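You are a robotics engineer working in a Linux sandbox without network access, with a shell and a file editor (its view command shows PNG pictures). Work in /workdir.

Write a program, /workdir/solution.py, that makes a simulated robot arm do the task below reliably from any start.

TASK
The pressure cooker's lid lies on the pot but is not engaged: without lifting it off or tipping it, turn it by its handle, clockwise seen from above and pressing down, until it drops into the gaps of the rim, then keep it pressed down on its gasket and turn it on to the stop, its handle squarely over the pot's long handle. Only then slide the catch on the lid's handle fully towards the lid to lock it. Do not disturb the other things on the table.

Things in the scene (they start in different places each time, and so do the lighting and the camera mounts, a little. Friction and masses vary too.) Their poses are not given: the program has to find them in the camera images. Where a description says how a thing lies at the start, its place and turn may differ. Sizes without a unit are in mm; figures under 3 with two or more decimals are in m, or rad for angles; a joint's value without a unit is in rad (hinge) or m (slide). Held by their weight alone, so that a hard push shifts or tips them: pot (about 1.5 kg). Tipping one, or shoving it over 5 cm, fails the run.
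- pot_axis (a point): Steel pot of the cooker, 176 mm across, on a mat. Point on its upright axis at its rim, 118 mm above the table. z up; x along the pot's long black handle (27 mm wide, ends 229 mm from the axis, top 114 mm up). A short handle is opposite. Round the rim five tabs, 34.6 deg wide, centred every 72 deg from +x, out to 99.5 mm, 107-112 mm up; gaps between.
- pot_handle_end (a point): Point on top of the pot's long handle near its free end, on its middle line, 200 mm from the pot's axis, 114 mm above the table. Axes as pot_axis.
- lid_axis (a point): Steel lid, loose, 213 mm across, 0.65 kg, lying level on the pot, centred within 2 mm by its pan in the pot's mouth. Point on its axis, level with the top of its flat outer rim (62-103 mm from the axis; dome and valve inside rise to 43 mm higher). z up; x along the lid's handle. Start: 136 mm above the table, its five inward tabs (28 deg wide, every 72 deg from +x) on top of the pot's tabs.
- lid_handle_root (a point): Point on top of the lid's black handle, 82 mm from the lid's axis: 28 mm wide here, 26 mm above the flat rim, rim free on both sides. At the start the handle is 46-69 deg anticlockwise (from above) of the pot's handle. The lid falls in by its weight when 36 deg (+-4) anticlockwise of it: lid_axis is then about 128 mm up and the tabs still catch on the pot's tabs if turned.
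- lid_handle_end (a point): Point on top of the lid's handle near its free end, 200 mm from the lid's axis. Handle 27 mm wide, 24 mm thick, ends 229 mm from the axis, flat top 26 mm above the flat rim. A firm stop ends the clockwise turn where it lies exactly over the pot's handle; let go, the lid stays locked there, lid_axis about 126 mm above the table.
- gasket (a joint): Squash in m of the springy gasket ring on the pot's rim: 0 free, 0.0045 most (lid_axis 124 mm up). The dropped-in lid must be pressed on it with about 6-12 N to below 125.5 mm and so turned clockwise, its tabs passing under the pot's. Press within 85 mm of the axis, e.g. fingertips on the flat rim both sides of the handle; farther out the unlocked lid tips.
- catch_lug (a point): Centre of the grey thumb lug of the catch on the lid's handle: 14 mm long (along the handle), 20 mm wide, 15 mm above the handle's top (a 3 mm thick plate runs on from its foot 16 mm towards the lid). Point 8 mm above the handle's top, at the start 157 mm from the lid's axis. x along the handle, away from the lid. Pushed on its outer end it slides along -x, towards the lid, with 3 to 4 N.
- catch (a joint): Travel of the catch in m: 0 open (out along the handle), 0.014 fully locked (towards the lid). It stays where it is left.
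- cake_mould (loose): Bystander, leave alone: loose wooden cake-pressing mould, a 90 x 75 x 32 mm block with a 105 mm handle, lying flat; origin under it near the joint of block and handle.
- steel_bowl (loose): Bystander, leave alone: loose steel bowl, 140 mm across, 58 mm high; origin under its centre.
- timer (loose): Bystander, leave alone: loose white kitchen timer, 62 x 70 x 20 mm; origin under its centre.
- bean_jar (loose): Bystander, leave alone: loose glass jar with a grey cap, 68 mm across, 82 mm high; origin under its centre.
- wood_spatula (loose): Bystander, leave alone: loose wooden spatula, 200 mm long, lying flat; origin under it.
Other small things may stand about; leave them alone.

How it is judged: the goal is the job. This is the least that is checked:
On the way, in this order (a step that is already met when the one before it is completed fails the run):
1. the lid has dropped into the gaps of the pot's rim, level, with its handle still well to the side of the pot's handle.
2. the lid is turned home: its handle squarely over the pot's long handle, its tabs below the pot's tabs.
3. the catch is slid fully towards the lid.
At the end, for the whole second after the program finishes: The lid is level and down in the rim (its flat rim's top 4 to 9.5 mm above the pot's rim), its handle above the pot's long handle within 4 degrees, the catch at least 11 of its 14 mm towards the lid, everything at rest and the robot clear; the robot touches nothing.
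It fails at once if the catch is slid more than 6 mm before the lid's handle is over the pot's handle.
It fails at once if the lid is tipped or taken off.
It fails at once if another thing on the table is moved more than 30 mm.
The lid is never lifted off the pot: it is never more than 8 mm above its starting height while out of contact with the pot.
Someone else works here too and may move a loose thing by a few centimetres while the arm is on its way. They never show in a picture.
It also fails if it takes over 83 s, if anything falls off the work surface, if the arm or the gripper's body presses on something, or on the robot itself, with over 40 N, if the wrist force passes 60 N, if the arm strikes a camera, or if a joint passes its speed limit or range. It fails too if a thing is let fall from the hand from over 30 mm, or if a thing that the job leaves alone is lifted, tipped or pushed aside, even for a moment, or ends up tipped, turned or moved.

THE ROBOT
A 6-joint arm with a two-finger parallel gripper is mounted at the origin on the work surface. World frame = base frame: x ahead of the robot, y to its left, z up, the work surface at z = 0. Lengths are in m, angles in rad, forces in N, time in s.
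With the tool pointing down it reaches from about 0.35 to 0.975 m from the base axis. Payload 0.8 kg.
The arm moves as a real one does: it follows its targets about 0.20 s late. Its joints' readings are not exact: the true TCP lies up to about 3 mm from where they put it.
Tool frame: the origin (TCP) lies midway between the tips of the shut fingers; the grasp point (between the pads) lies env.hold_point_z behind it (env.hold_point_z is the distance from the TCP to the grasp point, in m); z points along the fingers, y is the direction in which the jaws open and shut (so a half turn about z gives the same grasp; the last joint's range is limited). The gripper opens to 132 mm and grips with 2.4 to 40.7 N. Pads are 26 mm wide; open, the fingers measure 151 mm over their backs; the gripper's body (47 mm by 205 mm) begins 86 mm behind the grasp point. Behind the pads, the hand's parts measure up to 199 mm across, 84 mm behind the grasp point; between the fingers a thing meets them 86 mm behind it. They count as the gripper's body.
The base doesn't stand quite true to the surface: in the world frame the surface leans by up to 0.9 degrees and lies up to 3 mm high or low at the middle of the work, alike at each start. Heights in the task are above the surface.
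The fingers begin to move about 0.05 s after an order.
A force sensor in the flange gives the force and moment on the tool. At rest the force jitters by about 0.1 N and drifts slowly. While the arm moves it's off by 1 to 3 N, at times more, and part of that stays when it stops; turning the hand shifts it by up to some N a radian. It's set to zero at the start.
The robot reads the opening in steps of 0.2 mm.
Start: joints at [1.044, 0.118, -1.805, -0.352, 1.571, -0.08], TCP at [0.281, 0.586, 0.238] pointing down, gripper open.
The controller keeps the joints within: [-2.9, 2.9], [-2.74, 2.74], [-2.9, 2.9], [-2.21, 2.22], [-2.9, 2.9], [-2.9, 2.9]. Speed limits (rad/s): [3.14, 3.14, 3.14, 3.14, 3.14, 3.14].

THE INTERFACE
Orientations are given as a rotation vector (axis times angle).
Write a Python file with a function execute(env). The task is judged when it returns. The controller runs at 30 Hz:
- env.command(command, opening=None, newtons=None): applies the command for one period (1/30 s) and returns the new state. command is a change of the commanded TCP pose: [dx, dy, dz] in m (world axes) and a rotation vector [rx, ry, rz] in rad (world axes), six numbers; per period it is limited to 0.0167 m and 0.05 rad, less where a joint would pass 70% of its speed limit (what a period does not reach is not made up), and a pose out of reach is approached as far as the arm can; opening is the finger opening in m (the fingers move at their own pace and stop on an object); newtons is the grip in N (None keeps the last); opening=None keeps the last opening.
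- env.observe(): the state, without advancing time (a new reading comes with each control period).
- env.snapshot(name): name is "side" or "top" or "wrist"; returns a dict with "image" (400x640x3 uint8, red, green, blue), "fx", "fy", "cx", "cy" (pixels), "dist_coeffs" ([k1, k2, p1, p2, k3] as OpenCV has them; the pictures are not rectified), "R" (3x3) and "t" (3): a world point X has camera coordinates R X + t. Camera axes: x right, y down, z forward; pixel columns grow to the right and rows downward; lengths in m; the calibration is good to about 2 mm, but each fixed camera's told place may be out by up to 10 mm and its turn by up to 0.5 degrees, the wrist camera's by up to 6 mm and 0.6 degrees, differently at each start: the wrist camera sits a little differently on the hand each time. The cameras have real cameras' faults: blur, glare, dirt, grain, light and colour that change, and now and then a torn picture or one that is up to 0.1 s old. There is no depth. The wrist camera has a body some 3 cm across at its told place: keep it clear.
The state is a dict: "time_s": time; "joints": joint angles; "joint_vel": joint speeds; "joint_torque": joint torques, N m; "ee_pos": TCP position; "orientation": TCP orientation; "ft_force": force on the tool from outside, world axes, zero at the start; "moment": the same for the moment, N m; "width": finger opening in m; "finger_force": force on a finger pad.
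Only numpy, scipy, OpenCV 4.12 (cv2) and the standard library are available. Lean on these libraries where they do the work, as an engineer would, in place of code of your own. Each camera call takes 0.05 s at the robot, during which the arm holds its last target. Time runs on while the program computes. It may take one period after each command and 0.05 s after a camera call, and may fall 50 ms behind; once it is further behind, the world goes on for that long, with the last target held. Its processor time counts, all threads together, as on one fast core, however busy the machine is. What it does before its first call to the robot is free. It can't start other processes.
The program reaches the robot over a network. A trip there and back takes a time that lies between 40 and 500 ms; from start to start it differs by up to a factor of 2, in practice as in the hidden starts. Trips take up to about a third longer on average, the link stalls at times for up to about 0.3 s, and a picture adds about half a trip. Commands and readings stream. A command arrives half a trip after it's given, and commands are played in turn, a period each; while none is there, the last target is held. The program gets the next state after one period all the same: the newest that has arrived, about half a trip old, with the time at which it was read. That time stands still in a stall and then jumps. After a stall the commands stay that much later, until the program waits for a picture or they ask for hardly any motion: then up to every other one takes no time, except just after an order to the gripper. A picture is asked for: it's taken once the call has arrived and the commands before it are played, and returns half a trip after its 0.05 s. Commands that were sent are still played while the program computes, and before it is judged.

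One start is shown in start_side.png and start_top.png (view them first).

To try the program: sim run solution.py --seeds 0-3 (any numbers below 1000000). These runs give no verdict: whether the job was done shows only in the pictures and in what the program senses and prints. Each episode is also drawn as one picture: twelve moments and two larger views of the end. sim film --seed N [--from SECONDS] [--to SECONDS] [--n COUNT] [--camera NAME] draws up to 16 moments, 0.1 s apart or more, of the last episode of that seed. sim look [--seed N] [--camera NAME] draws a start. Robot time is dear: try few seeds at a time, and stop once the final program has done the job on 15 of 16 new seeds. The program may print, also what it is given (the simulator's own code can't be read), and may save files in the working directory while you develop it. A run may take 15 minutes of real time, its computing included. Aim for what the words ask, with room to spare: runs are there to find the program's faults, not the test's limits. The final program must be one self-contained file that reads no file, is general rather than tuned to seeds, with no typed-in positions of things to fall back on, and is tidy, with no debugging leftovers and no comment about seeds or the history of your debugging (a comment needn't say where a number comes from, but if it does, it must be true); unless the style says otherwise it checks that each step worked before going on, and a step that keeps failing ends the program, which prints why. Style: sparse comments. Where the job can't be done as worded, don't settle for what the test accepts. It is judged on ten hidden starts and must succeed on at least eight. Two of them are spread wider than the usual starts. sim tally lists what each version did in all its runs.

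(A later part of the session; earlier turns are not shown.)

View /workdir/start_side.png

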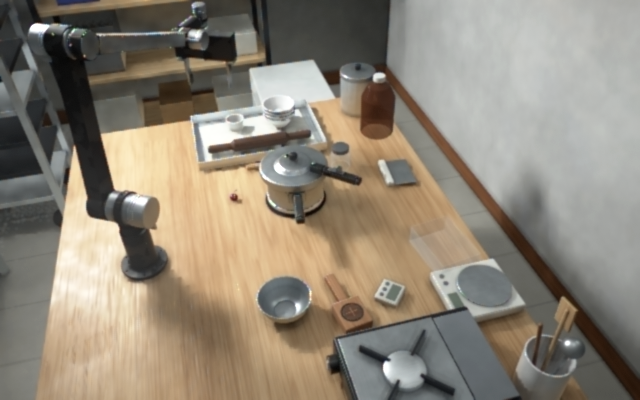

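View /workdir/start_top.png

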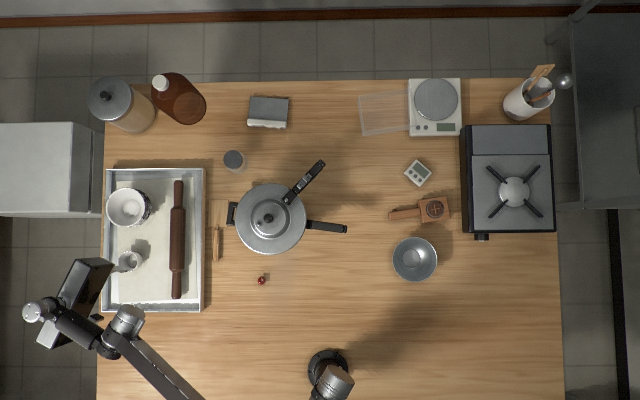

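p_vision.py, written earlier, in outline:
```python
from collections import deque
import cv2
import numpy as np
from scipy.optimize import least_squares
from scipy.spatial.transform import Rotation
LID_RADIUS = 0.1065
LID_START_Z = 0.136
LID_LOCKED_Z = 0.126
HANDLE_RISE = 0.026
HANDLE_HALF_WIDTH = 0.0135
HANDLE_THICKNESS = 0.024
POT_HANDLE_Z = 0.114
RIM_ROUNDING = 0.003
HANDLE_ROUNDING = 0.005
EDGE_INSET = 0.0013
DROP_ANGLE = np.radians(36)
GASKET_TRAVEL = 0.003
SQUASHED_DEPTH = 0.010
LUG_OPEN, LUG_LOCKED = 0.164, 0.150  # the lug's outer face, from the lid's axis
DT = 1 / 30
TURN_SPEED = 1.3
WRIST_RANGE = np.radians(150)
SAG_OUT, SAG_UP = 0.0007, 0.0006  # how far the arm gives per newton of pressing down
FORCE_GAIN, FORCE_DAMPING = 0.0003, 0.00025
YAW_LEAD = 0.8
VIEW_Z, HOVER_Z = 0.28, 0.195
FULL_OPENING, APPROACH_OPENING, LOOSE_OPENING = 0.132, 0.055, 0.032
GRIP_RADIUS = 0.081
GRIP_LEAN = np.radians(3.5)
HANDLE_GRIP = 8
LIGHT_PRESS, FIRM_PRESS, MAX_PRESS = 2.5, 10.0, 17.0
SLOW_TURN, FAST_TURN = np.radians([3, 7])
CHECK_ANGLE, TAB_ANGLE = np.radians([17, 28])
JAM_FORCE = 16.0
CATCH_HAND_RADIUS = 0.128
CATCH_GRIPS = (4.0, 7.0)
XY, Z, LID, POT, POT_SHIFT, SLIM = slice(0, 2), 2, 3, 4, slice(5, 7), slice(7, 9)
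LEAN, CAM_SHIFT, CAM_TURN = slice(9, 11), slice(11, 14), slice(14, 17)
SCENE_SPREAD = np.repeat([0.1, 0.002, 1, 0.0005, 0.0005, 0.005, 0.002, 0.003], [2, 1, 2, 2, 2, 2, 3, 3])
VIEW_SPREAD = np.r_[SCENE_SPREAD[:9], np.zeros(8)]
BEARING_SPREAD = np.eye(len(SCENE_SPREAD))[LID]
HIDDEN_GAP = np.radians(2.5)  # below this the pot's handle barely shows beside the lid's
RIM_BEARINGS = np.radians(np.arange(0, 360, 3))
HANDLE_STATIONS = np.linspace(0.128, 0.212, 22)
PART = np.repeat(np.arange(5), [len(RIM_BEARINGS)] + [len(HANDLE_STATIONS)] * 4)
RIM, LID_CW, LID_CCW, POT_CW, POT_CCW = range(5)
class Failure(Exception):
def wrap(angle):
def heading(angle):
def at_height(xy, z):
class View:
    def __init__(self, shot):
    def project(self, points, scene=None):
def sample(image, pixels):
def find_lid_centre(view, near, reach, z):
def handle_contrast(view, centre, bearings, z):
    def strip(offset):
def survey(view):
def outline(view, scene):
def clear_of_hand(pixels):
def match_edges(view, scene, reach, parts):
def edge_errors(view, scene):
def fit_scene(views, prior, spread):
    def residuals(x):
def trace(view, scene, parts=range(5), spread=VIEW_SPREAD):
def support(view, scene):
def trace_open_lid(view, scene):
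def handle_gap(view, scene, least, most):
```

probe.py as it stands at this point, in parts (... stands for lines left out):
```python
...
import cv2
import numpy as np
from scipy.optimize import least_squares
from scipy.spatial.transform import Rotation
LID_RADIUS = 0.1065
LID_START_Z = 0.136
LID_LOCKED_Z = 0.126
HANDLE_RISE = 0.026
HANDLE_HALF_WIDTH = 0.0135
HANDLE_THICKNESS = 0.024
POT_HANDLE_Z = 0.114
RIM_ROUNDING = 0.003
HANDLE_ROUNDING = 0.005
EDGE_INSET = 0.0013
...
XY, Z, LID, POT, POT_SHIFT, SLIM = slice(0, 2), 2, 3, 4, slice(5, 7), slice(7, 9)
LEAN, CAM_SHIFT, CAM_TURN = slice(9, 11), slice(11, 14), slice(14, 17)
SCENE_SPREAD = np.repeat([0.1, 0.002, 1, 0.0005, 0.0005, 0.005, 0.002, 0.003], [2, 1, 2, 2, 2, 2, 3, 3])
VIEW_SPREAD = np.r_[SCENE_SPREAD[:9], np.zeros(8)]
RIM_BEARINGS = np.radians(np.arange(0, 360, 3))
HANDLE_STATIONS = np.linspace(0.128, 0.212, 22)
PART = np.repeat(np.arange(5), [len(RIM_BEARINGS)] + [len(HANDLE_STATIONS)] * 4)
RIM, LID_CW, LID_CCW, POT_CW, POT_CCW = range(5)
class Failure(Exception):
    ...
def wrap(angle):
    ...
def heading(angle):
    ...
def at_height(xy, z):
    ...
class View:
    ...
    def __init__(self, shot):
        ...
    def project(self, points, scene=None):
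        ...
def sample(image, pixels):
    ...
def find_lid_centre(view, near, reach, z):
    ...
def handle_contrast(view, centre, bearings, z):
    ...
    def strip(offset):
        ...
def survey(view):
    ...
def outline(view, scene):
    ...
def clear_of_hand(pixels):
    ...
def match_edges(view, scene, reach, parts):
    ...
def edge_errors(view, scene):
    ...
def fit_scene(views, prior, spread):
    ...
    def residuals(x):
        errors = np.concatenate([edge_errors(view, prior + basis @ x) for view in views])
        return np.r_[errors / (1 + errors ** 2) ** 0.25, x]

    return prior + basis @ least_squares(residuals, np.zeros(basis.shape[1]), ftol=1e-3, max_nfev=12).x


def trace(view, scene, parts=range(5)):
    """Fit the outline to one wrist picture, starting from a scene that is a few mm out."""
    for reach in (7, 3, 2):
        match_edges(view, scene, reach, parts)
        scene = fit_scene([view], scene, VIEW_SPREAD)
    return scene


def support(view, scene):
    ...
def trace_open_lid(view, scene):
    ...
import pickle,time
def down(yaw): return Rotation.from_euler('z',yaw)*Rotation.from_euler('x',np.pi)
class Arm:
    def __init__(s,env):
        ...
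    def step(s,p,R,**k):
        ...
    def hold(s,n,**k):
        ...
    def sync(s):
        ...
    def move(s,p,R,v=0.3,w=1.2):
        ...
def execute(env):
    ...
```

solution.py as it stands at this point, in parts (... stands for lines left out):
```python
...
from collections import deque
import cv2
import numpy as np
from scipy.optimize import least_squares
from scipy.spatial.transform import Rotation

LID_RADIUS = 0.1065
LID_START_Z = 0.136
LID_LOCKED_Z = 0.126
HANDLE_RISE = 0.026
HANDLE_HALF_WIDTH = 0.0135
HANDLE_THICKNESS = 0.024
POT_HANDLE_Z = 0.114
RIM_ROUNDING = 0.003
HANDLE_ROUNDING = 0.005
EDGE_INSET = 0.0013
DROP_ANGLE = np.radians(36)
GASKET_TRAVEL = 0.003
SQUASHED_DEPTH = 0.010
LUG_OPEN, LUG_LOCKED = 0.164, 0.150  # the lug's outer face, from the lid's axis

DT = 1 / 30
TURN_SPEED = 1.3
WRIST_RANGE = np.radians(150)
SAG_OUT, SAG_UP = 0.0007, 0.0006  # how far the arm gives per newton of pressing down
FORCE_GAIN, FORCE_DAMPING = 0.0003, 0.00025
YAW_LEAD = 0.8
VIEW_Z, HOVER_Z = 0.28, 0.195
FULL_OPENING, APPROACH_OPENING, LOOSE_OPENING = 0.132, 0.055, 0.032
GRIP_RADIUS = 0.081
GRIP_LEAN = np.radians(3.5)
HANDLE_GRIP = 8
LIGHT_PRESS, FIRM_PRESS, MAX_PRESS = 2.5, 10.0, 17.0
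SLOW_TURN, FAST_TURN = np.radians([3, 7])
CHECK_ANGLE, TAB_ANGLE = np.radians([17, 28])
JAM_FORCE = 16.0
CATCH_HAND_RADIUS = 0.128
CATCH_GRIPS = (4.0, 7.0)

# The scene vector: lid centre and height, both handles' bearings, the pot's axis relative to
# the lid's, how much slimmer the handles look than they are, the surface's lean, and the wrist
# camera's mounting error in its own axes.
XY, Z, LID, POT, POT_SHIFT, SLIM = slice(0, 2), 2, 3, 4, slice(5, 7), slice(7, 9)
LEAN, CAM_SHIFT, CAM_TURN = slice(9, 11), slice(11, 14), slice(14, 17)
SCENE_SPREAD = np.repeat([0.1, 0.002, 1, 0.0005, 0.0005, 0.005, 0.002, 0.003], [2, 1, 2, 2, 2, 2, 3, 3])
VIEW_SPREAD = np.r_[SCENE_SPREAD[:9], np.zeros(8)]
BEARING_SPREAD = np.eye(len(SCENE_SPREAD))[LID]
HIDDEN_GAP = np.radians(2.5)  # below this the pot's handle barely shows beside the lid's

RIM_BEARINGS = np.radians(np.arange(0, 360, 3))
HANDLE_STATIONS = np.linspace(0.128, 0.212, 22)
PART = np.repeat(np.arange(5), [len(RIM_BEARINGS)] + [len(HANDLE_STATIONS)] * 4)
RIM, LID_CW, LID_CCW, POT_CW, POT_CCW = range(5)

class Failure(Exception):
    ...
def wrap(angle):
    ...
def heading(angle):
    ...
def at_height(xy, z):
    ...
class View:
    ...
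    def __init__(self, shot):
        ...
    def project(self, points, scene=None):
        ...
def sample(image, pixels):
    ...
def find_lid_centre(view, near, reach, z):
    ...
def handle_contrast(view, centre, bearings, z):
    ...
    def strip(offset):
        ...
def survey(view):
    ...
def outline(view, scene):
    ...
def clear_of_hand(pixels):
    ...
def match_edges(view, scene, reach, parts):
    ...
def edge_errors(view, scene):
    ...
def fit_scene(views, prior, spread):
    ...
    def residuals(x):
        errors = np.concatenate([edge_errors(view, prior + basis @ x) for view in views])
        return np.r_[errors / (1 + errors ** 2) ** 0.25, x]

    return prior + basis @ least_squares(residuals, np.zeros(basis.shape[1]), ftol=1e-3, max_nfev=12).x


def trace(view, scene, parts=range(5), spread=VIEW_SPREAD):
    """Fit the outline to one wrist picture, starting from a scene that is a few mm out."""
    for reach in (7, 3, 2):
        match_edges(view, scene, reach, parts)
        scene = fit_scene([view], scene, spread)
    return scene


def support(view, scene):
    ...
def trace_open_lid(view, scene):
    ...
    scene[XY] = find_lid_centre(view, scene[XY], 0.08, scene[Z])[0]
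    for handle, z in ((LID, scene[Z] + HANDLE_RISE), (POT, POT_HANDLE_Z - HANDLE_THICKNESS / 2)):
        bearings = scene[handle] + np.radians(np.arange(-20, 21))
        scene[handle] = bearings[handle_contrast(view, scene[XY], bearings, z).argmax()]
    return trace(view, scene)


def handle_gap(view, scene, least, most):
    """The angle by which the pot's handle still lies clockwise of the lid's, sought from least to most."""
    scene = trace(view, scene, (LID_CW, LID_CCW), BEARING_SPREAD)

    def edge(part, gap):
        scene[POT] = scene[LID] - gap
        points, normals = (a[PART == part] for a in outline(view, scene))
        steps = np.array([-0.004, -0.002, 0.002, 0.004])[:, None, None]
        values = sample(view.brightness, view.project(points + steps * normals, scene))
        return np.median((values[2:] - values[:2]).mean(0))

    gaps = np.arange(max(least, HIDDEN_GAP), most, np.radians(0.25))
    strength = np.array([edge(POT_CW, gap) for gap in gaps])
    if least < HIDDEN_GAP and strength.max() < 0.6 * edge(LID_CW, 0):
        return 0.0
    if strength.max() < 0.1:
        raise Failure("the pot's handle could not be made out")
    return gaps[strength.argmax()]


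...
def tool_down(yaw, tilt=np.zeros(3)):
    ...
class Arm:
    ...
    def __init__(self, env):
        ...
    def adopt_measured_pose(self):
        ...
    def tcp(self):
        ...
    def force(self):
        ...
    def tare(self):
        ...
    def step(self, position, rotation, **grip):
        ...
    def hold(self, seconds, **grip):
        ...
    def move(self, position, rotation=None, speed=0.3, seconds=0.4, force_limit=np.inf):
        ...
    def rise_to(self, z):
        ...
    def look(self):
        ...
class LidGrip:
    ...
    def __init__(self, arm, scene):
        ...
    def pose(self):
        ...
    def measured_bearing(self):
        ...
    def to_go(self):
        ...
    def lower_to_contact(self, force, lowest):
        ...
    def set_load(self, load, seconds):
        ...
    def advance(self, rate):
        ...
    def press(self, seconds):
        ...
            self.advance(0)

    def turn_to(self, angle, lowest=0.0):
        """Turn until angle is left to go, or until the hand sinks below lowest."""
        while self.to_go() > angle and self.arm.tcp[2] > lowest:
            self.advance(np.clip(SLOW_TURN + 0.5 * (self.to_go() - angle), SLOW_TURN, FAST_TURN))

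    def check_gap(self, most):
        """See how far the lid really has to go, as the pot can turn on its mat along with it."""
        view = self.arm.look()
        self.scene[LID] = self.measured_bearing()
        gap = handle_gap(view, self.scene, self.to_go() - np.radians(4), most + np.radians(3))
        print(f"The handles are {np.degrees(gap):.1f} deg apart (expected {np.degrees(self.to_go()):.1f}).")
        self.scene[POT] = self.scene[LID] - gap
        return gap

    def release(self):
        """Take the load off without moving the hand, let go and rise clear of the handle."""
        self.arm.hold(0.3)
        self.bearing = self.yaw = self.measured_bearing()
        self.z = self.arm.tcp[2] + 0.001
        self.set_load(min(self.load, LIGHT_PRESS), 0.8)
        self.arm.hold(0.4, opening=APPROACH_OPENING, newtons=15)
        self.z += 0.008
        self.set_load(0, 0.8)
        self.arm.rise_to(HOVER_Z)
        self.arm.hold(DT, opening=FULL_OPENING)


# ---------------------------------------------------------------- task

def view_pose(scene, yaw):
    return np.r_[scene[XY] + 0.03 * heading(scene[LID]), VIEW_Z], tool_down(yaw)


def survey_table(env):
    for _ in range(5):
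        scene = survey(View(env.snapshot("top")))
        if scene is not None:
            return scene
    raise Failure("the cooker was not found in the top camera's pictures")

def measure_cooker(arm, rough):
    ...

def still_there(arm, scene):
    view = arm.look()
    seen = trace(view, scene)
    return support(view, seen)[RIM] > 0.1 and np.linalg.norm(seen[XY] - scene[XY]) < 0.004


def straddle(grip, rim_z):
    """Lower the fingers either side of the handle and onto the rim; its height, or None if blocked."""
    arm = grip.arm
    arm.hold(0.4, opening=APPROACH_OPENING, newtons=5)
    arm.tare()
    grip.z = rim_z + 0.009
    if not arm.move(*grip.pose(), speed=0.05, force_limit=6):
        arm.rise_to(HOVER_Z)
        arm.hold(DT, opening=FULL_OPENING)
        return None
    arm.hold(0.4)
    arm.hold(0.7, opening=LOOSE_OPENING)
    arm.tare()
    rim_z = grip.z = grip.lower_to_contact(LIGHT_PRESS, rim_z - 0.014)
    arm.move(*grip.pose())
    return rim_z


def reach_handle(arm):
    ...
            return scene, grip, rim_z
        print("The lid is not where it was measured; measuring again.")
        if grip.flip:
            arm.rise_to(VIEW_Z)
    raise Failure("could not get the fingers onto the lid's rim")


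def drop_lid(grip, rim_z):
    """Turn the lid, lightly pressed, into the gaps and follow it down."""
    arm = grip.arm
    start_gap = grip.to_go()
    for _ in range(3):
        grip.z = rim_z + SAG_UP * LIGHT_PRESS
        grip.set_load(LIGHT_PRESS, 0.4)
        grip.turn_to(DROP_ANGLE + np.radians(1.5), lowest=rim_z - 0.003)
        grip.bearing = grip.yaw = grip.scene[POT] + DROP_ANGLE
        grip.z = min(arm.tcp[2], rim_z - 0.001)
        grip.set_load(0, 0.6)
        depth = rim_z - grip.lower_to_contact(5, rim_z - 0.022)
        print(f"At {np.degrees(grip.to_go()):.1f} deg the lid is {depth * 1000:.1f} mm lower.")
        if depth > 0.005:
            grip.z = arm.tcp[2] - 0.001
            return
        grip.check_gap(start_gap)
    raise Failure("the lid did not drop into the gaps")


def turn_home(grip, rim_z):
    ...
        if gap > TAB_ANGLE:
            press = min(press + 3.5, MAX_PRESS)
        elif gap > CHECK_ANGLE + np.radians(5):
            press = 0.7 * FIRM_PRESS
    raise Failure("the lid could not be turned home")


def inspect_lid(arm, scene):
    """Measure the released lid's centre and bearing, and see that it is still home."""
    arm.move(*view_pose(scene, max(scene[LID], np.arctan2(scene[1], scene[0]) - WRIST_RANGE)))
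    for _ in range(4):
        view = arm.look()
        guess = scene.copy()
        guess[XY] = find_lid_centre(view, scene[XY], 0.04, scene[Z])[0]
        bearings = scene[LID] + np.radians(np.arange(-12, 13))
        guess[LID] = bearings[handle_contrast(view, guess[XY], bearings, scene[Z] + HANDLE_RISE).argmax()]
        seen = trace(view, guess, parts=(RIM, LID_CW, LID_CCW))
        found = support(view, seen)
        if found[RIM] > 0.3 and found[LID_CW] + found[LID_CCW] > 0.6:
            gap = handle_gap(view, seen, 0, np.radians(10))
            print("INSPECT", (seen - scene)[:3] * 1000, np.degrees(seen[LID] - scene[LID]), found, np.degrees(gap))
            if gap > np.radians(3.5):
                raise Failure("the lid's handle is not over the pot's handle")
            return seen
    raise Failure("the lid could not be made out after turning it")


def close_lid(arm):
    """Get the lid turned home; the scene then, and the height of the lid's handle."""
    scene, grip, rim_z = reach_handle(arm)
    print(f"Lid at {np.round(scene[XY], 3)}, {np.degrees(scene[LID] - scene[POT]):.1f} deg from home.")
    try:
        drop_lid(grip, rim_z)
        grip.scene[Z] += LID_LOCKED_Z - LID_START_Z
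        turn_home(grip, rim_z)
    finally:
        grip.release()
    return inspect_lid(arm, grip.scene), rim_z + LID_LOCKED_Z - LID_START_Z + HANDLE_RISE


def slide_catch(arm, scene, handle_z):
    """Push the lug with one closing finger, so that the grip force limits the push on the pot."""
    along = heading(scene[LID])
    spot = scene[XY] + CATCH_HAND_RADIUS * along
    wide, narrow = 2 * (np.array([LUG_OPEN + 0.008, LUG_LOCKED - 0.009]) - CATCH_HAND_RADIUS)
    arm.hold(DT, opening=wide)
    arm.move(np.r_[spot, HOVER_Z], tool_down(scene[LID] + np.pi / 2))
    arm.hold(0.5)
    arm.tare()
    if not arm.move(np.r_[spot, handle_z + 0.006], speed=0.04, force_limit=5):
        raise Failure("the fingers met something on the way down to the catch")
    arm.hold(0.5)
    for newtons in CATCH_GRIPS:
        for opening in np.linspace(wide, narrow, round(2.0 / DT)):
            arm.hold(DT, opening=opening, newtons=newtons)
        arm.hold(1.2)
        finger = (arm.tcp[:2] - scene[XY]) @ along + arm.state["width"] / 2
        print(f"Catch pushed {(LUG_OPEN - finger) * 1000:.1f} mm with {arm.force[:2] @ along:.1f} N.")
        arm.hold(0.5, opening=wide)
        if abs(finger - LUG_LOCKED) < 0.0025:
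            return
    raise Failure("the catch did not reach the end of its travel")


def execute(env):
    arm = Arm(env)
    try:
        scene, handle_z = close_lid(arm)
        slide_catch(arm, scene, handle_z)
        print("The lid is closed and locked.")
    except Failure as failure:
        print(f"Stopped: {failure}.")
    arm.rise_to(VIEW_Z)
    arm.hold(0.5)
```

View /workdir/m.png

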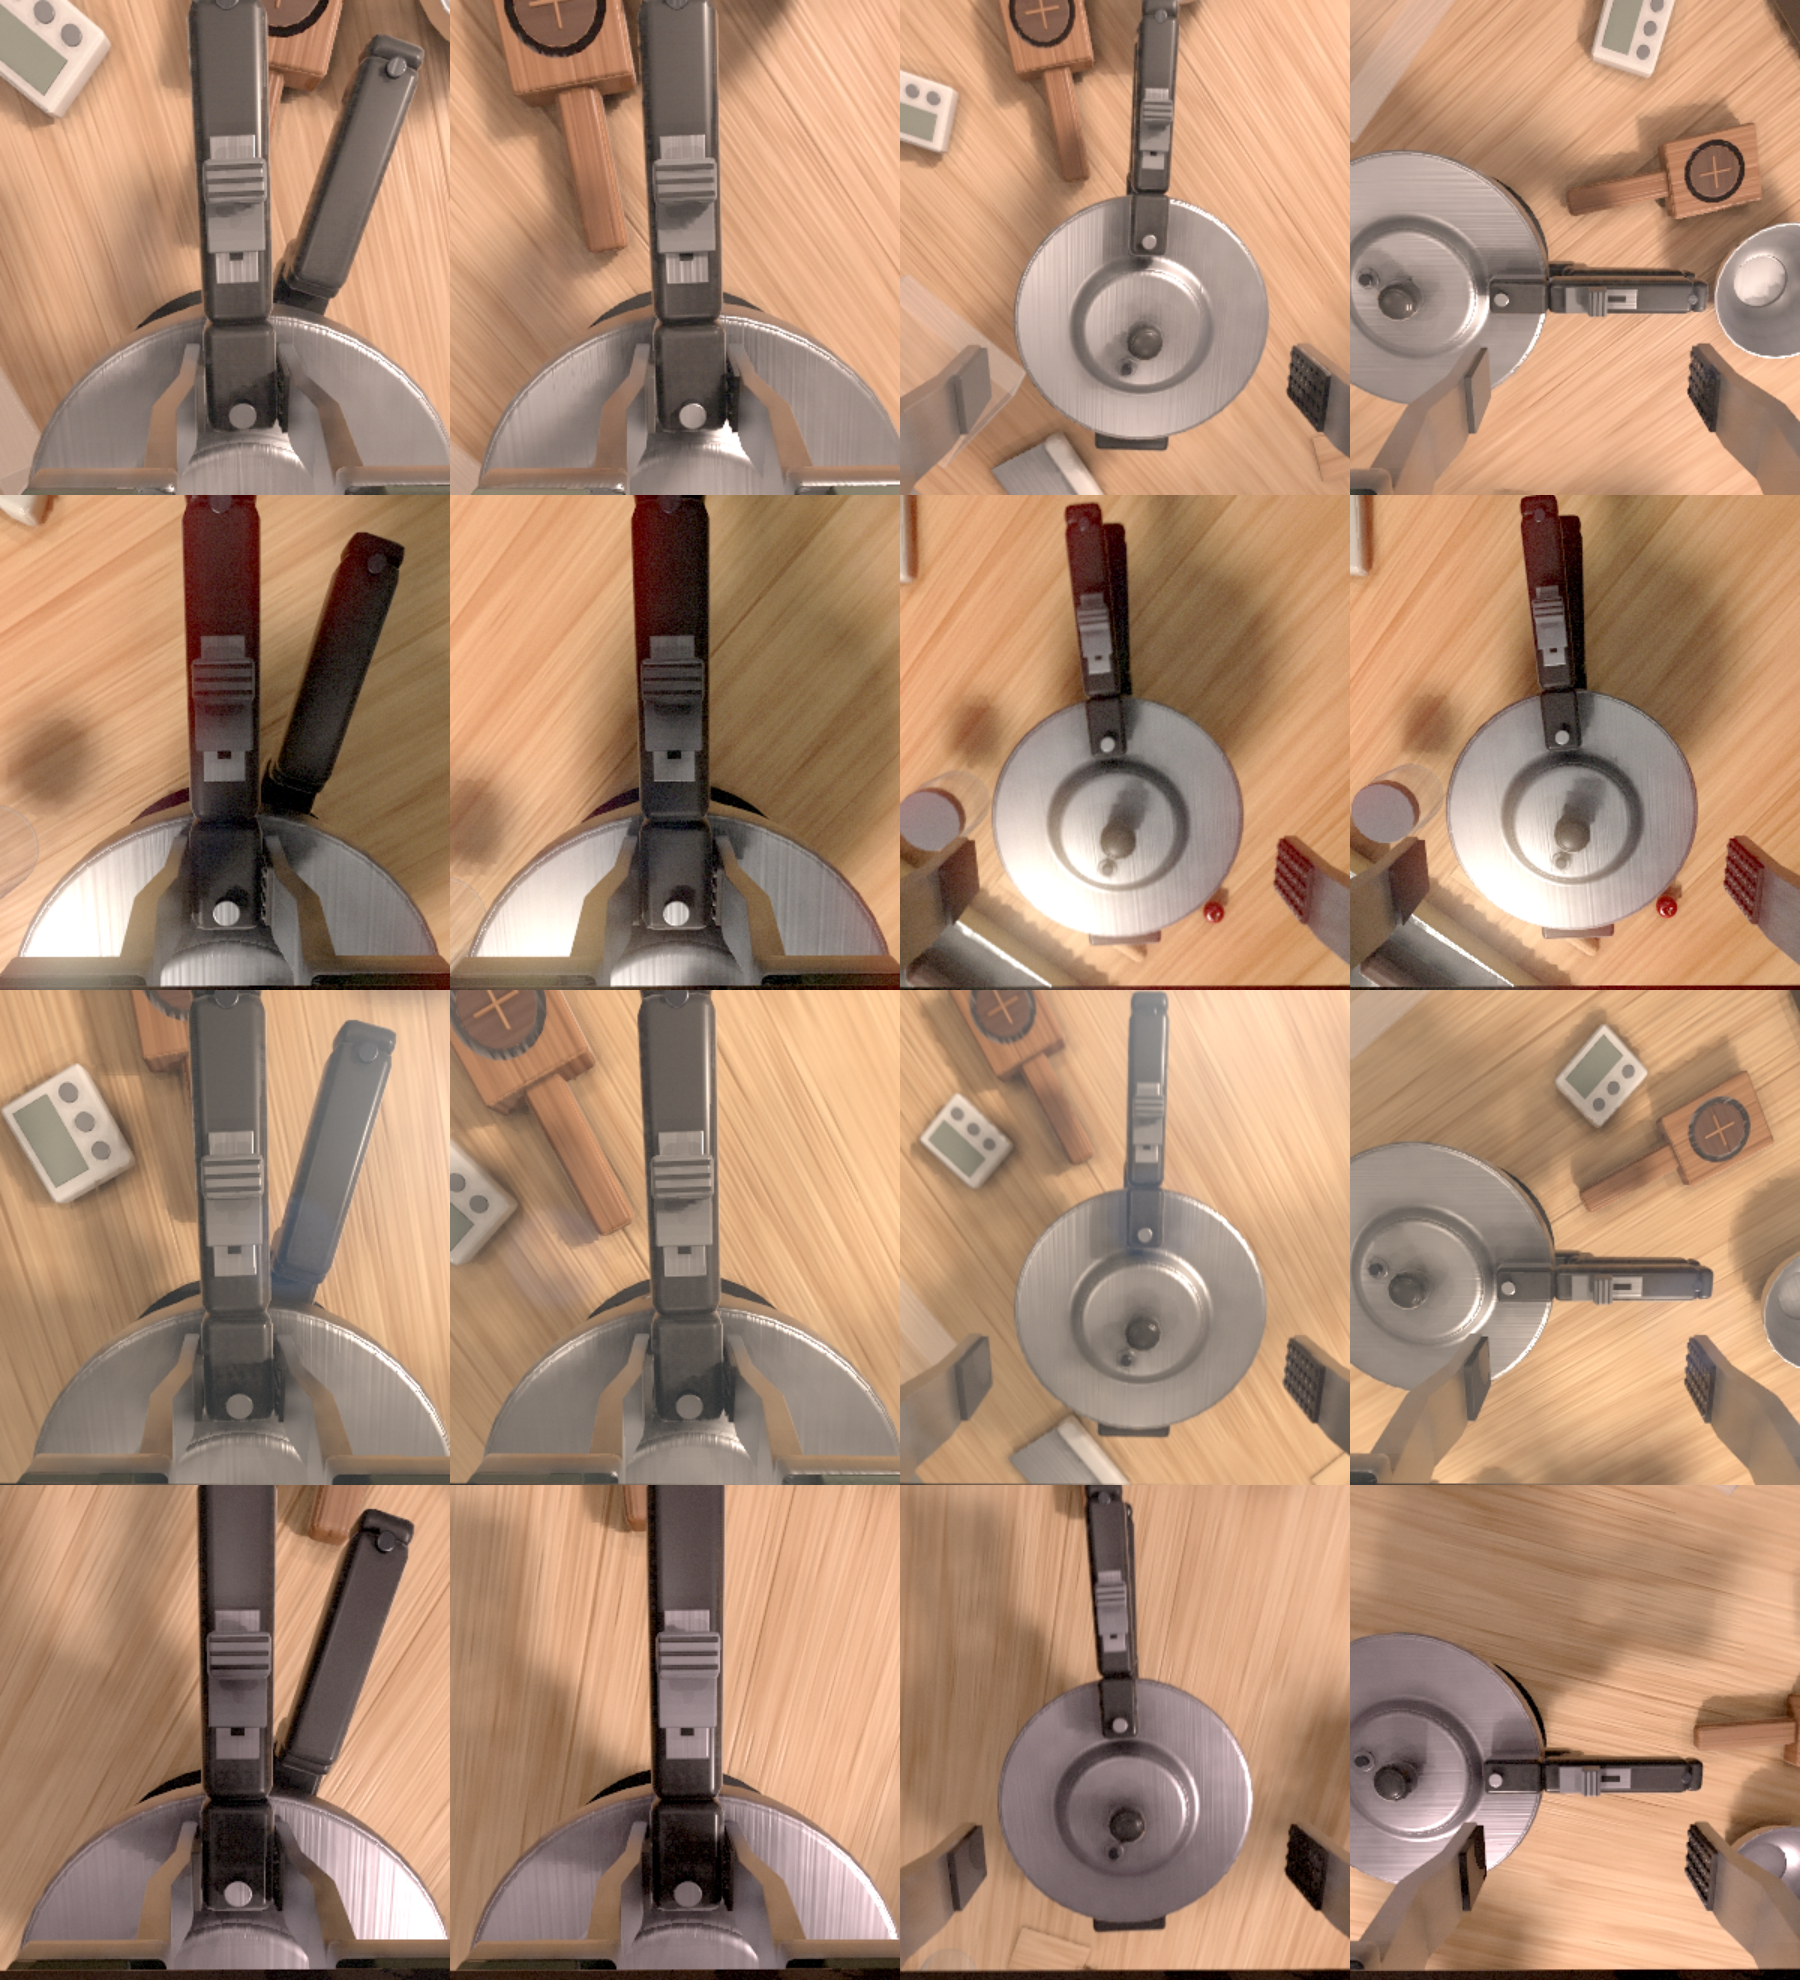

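```bash
cd /workdir; cat > geo.py <<'E'
from p_vision import *
import pickle
SC,shots,log=pickle.load(open('data/r_216291733.pkl','rb')); sc=SC[0]
W=[s for n,_,s in shots if n=='wrist']
def rect(s,h):
    v=View(s); a,b=np.meshgrid(np.arange(-.02,.19,.00025),np.arange(-.04,.04,.00025))
    xy=sc[XY]+a[...,None]*heading(sc[LID])+b[...,None]*heading(sc[LID]+np.pi/2)
    im=sample(s['image'][...,::-1].copy(),v.project(at_height(xy,sc[Z]+h),sc)); im=(np.clip(im/np.percentile(im,99),0,1)**.7*255).astype('u1')
    for r in range(0,190,10): cv2.line(im,((r+20)*4,150),((r+20)*4,170),(0,255,0),1); cv2.putText(im,str(r),((r+20)*4-8,315),0,.35,(0,0,255))
    return im
cv2.imwrite('m.png',np.vstack([np.hstack([rect(W[i],h) for i in (0,2)]) for h in (0,.008,.016,.026)]))
E
python3 geo.py; sim film --seed 0 --from 47 --to 48.5 --n 2 --camera side
```

View /workdir/m.png

```text
picture: /workdir/pics/part_1_0.png
```

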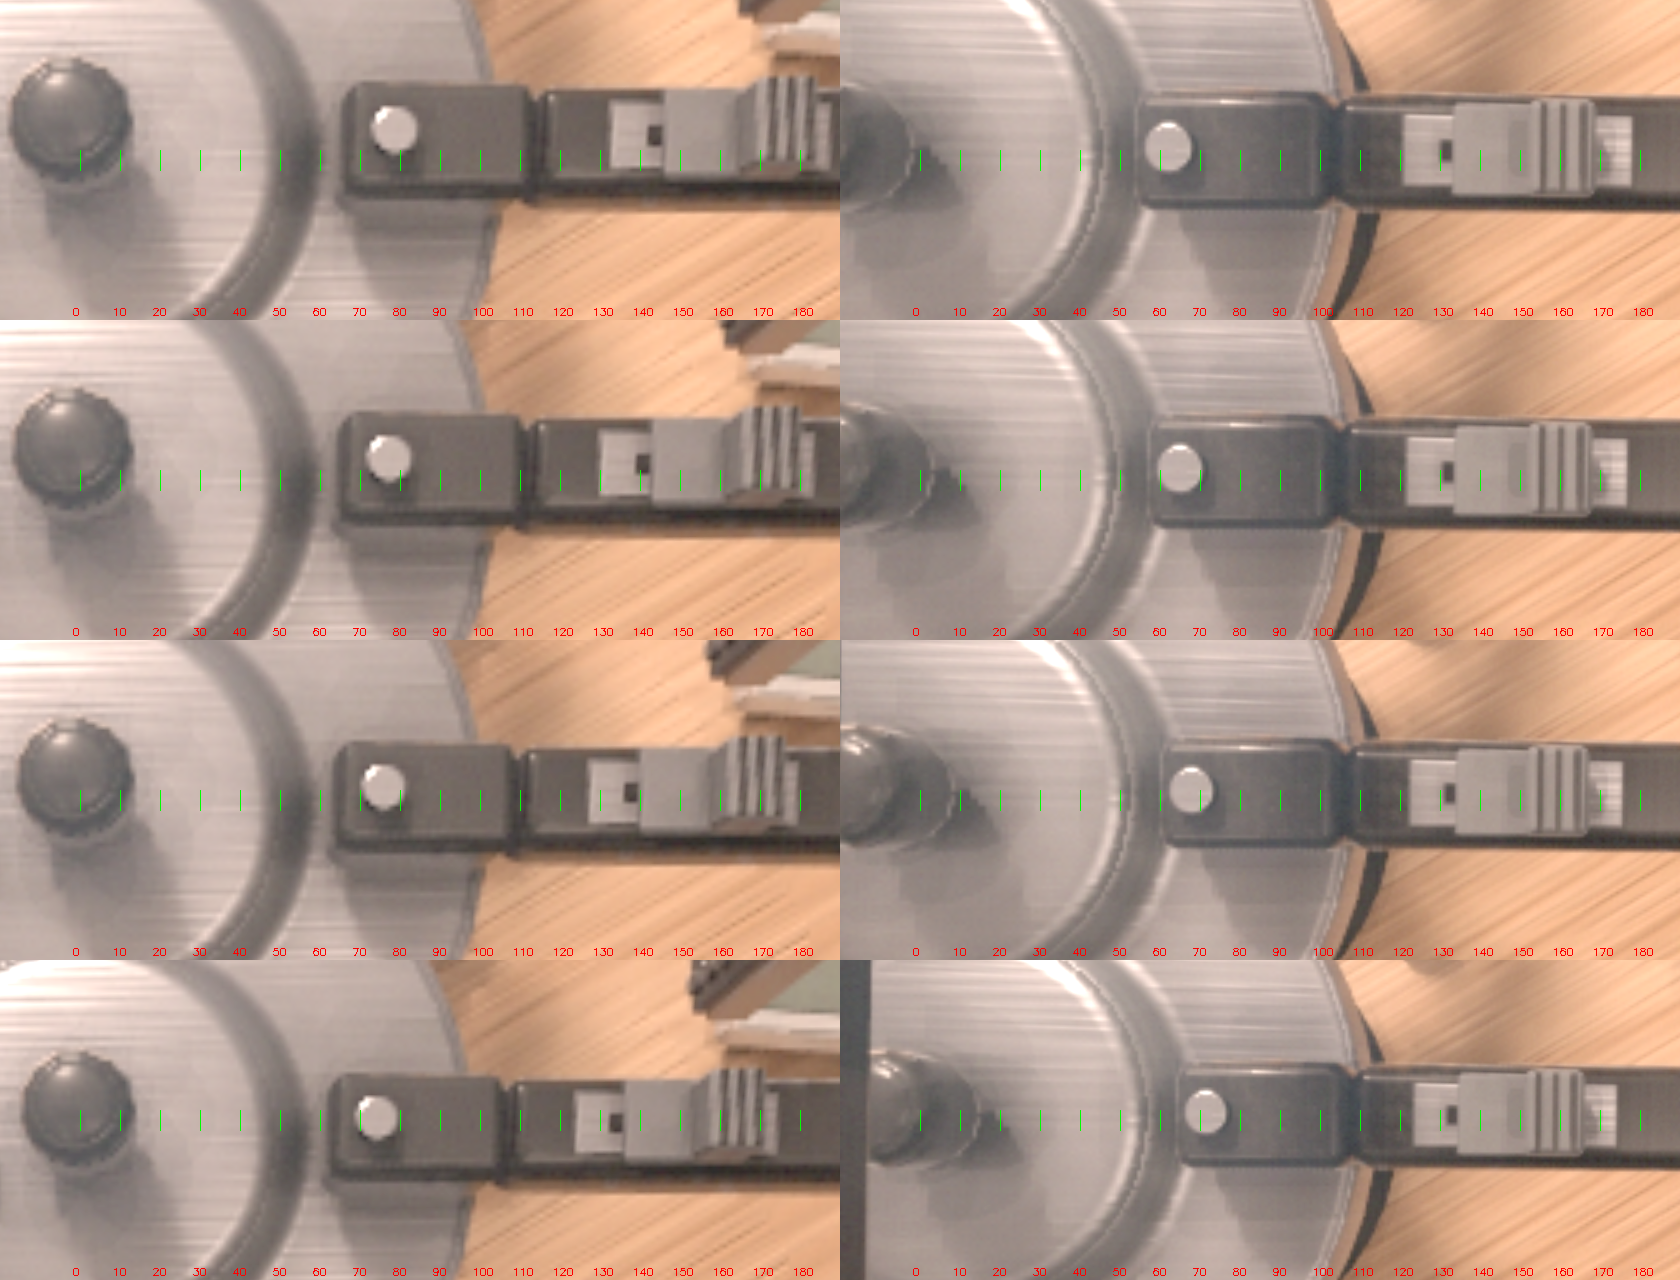

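```bash
cd /workdir; python3 - <<'E'
s=open('p_vision.py').read()
a=s.index('def handle_gap')
s=s[:a]+'''def scan_edge(view, scene, part, bearings):
    """The bearing at which one side of a handle shows the strongest edge, and that strength."""
    steps = np.array([-0.0025, -0.001, 0.001, 0.0025])[:, None, None]
    strengths = []
    for bearing in bearings:
        trial = scene.copy()
        trial[[LID, POT]] = bearing
        points, normals = (a[PART == part] for a in outline(view, trial))
        values = sample(view.brightness, view.project(points + steps * normals, scene))
        strengths.append(np.median((values[2:] - values[:2]).mean(0)))
    return bearings[np.argmax(strengths)], max(strengths)


def handle_gap(view, scene, least, most):
    """From straight over the lid's handle: how far clockwise of it the pot's lies, or None if unclear."""
    lid, _ = scan_edge(view, scene, LID_CCW, scene[LID] + np.arange(-0.09, 0.09, SCAN_STEP))
    pot, strength = scan_edge(view, scene, POT_CW, lid - np.arange(max(least, HIDDEN_GAP), most, SCAN_STEP))
    _, own_edge = scan_edge(view, scene, LID_CW, lid + np.arange(-2, 3) * SCAN_STEP)
    if least < HIDDEN_GAP and own_edge > max(strength, MIN_EDGE):
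        return 0.0
    return lid - pot if strength > MIN_EDGE else None


def trace_closed_lid(view, scene):
    """From clockwise of the stacked handles, where each shows one edge: the scene, or None if unclear."""
    scene = scene.copy()
    scene[XY] = find_lid_centre(view, scene[XY], 0.04, scene[Z])[0]
    scene = trace(view, scene, parts=[RIM])
    scene[LID], lid_edge = scan_edge(view, scene, LID_CCW, scene[LID] + np.arange(-0.17, 0.17, SCAN_STEP))
    scene[POT], pot_edge = scan_edge(view, scene, POT_CW, scene[LID] - np.arange(-0.03, 0.17, SCAN_STEP))
    print("INSPECT", support(view, scene)[RIM], lid_edge, pot_edge)
    return scene if support(view, scene)[RIM] > 0.3 and min(lid_edge, pot_edge) > MIN_EDGE else None
'''
s=s.replace("def trace(view, scene, parts=range(5), spread=VIEW_SPREAD):","def trace(view, scene, parts=range(5)):").replace("fit_scene([view], scene, spread)","fit_scene([view], scene, VIEW_SPREAD)")
s=s.replace("BEARING_SPREAD = np.eye(len(SCENE_SPREAD))[LID]\n","SCAN_STEP = np.radians(0.25)\nMIN_EDGE = 0.08\n")
s=s.replace("HIDDEN_GAP = np.radians(2.5)","HIDDEN_GAP = np.radians(3)")
s=s.replace("DROP_ANGLE = np.radians(36)","DROP_ANGLE = np.radians(35)").replace("GASKET_TRAVEL = 0.003\n","")
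s=s.replace("LUG_OPEN, LUG_LOCKED = 0.164, 0.150  # the lug's outer face, from the lid's axis","HANDLE_INNER_END, LUG_OUTER_END = 0.063, 0.164  # from the lid's axis\nLUG_HEIGHT, CATCH_TRAVEL = 0.015, 0.014")
s=s.replace("CATCH_HAND_RADIUS = 0.128\nCATCH_GRIPS = (4.0, 7.0)","HOME_TOLERANCE = np.radians(2.5)\nPINCH_LEAN = np.radians(9)\nPINCH_FORCES = (10.0, 16.0)")
open('p_vision.py','w').write(s)

s=open('p_motion.py').read()
a=s.index('    def check_gap'); b=s.index('# ---------------------------------------------------------------- task')
s=s[:a]+'''    def check_gap(self, most):
        """See how far the lid really has to go, as the pot can turn on its mat along with it."""
        for _ in range(3):
            view = self.arm.look()
            self.scene[LID] = self.measured_bearing()
            gap = handle_gap(view, self.scene, self.to_go() - np.radians(4), most + np.radians(4))
            if gap is not None:
                print(f"The handles are {np.degrees(gap):.1f} deg apart (expected {np.degrees(self.to_go()):.1f}).")
                self.scene[POT] = self.scene[LID] - gap
                return gap
        raise Failure("the pot's handle could not be made out")

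    def release(self):
        """Unload the fingertips before opening them, or they would drag the lid back."""
        arm = self.arm
        arm.hold(DT, newtons=3)
        self.yaw = self.measured_bearing()
        self.bearing = self.yaw - np.radians(1)
        pressed_z = arm.tcp[2]
        self.z = pressed_z + 0.003
        self.set_load(0, 1.0)
        while arm.force[2] > 1.5 and self.z < pressed_z + 0.012:
            self.z += 0.004 * DT
            arm.step(*self.pose())
        arm.hold(0.5, opening=APPROACH_OPENING)
        arm.rise_to(HOVER_Z)
        arm.hold(DT, opening=FULL_OPENING, newtons=10)


'''+s[b:]
a=s.index('def inspect_lid'); b=s.index('def execute')
s=s[:a]+'''def inspect_lid(arm, scene):
    """Measure the released lid's centre and both handles' bearings."""
    position, rotation = view_pose(scene, max(scene[LID], np.arctan2(scene[1], scene[0]) - WRIST_RANGE))
    arm.move(position + 0.05 * np.r_[heading(scene[LID] - np.pi / 2), 0], rotation)
    for _ in range(4):
        seen = trace_closed_lid(arm.look(), scene)
        if seen is not None:
            print("MOVED", (seen - scene)[:3] * 1000, np.degrees(seen[LID] - scene[LID]))
            return seen
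    raise Failure("the lid could not be made out after turning it")


def close_lid(arm):
    """Get the lid turned home; the scene then, and the height of the lid's handle."""
    scene, grip, rim_z = reach_handle(arm)
    print(f"Lid at {np.round(scene[XY], 3)}, {np.degrees(scene[LID] - scene[POT]):.1f} deg from home.")
    for first_try in (True, False):
        try:
            if first_try:
                drop_lid(grip, rim_z)
                grip.scene[Z] -= LID_DESCENT
            turn_home(grip, rim_z)
        finally:
            grip.release()
        scene = inspect_lid(arm, grip.scene)
        print(f"Released; the handles are {np.degrees(scene[LID] - scene[POT]):.1f} deg apart.")
        if scene[LID] - scene[POT] < HOME_TOLERANCE:
            return scene, rim_z - LID_DESCENT + HANDLE_RISE
        grip = LidGrip(arm, scene)
        if first_try and take_hold(grip) is None:
            break
    raise Failure("the lid's handle is not over the pot's handle")


def slide_catch(arm, scene, handle_z):
    """Pinch the lug towards the handle's inner end, so that the push cannot shove the pot.

    The hand leans so that one fingertip is below the handle's top and the other above it.
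    """
    along = np.r_[heading(scene[LID]), 0]
    rotation = tool_down(scene[LID] + np.pi / 2, PINCH_LEAN * np.cross(along, [0, 0, 1]))
    span = (LUG_OUTER_END - HANDLE_INNER_END) * np.cos(PINCH_LEAN) + 1.5 * LUG_HEIGHT * np.sin(PINCH_LEAN)
    locked, wide = span - CATCH_TRAVEL, span + 0.016
    start = np.r_[scene[XY], handle_z] + (HANDLE_INNER_END + span / 2) * along
    arm.hold(DT, opening=wide)
    arm.move(np.r_[start[:2], HOVER_Z], rotation)
    arm.hold(0.5)
    arm.tare()
    if not arm.move(start, speed=0.04, force_limit=5):
        raise Failure("the fingers met something on the way down to the catch")
    arm.hold(0.5)
    for opening in np.linspace(wide, locked - 0.008, round(2.5 / DT)):
        travel = np.clip(span - opening, 0, CATCH_TRAVEL)
        arm.step(start - travel / 2 * along, rotation, opening=opening, newtons=PINCH_FORCES[0])
    for newtons in PINCH_FORCES:
        arm.hold(1.0, newtons=newtons)
        short = arm.state["width"] - locked
        if short < 0.002:
            break
    print(f"Catch slid {(CATCH_TRAVEL - short) * 1000:.1f} mm.")
    for opening in np.linspace(arm.state["width"], wide - 0.004, round(0.8 / DT)):
        arm.hold(DT, opening=opening)
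    arm.hold(0.2)
    if abs(short) > 0.002:
        raise Failure("the catch did not stop at the end of its travel")


'''+s[b:]
a=s.index('def straddle'); b=s.index('def drop_lid')
s=s[:a]+'''def take_hold(grip):
    """Lower the fingers either side of the handle onto the rim; its height, or None if the lid has moved."""
    arm, scene = grip.arm, grip.scene
    if grip.flip:
        arm.move(*view_pose(scene, scene[LID] + np.pi / 2))
    arm.move(*grip.pose())
    if still_there(arm, scene):
        arm.hold(0.4, opening=APPROACH_OPENING, newtons=5)
        arm.tare()
        grip.z = scene[Z] + 0.009
        if arm.move(*grip.pose(), speed=0.05, force_limit=6):
            arm.hold(0.4)
            arm.hold(0.7, opening=LOOSE_OPENING)
            arm.tare()
            rim_z = grip.z = grip.lower_to_contact(LIGHT_PRESS, scene[Z] - 0.014)
            arm.move(*grip.pose())
            return rim_z
    arm.rise_to(VIEW_Z)
    arm.hold(DT, opening=FULL_OPENING)
    return None


def reach_handle(arm):
    scene = survey_table(arm.env)
    arm.rise_to(VIEW_Z)
    for _ in range(3):
        scene, trusted = measure_cooker(arm, scene)
        grip = LidGrip(arm, scene)
        rim_z = take_hold(grip) if trusted else None
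        if rim_z is not None:
            return scene, grip, rim_z
        print("The pictures of the lid disagree; measuring again.")
    raise Failure("could not get the fingers onto the lid's rim")


'''+s[b:]
open('p_motion.py','w').write(s)
s=open('p_vision.py').read()
s=s.replace("LID_LOCKED_Z = 0.126","LID_DESCENT = 0.010  # from lying on the tabs to locked")
open('p_vision.py','w').write(s)
E
cat p_vision.py p_motion.py > solution.py; cat solution.py p_dbg.py > dbg.py; sim run dbg.py --seeds 0-3 | tee last.txt
```

```text
seed 0: ran (51.24 s, 0.05 s of it while the program computed)
  peaks (forces smoothed over 0.04 s; joint_speed as a share of its limit): {'wrist_N': 14.36, 'joint_speed': 0.44}
  printed:
    Lid at [ 0.582 -0.039], 62.5 deg from home.
    At 34.7 deg the lid is 10.1 mm lower.
    Pressing with 12.9 N; the lid is 12.5 mm lower.
    The handles are 19.5 deg apart (expected 15.5).
    The handles are 0.0 deg apart (expected -2.7).
    INSPECT 0.7166666666666667 0.6796928 0.3960917
    MOVED [-8.13320219 -1.76352521 -0.04636909] -0.24028251722397106
    Released; the handles are 0.5 deg apart.
    Catch slid 13.4 mm.
    The lid is closed and locked.
    data/r_216597845.pkl
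seed 1: ran (55.13 s, 0.15 s of it while the program computed)
  peaks (forces smoothed over 0.04 s; joint_speed as a share of its limit): {'wrist_N': 11.27, 'joint_speed': 0.41}
  printed:
    Lid at [0.466 0.173], 55.6 deg from home.
    At 35.4 deg the lid is 10.7 mm lower.
    Pressing with 10.4 N; the lid is 12.0 mm lower.
    The handles are 16.8 deg apart (expected 16.1).
    The handles are 0.0 deg apart (expected -1.9).
    INSPECT 0.7583333333333333 0.37417608 0.97461545
    MOVED [-0.05854611  0.8760725  -0.34625578] 3.259717482776021
    Released; the handles are 4.0 deg apart.
    Pressing with 8.4 N; the lid is 12.1 mm lower.
    The handles are 0.0 deg apart (expected -1.6).
    INSPECT 0.7666666666666667 0.36715096 0.9345443
    MOVED [ 0.12727057  0.08897851 -0.11033475] 5.259717482776024
    Released; the handles are 4.5 deg apart.
    Stopped: the lid's handle is not over the pot's handle.
    data/r_216632199.pkl
seed 2: ran (49.74 s, 0.12 s of it while the program computed)
  peaks (forces smoothed over 0.04 s; joint_speed as a share of its limit): {'wrist_N': 14.16, 'joint_speed': 0.44}
  printed:
    Lid at [ 0.583 -0.034], 46.7 deg from home.
    At 35.5 deg the lid is 11.1 mm lower.
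    Pressing with 11.0 N; the lid is 12.3 mm lower.
    The handles are 19.5 deg apart (expected 15.5).
    The handles are 0.0 deg apart (expected -1.9).
    INSPECT 0.6916666666666667 0.8717202 0.5933908
    MOVED [-2.85830587  1.31782692  0.605033  ] 1.7597174827760318
    Released; the handles are 2.3 deg apart.
    Catch slid 13.7 mm.
    The lid is closed and locked.
    data/r_216594856.pkl
seed 3: ran (55.27 s, 0.11 s of it while the program computed)
  peaks (forces smoothed over 0.04 s; joint_speed as a share of its limit): {'wrist_N': 12.3, 'joint_speed': 0.41}
  printed:
    Lid at [0.441 0.043], 49.5 deg from home.
    At 35.2 deg the lid is 10.2 mm lower.
    Pressing with 10.1 N; the lid is 12.1 mm lower.
    The handles are 17.2 deg apart (expected 15.9).
    The handles are 0.0 deg apart (expected -2.1).
    INSPECT 0.7333333333333333 0.8989291 0.618153
    MOVED [-1.34103441  2.31112069 -0.08763444] 1.2597174827760247
    Released; the handles are 2.5 deg apart.
    Pressing with 9.9 N; the lid is 12.4 mm lower.
    The handles are 0.0 deg apart (expected -3.8).
    INSPECT 0.7583333333333333 0.917019 0.5689379
    MOVED [-0.9077086  -1.40329137  0.27505345] 4.759717482776023
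    Released; the handles are 5.3 deg apart.
    Stopped: the lid's handle is not over the pot's handle.
    data/r_216627113.pkl
seed 0 drawn, picture: /workdir/pics/film_27_0.png
seed 1 drawn, picture: /workdir/pics/film_27_1.png
seed 2 drawn, picture: /workdir/pics/film_27_2.png
seed 3 drawn, picture: /workdir/pics/film_27_3.png
4 run
```

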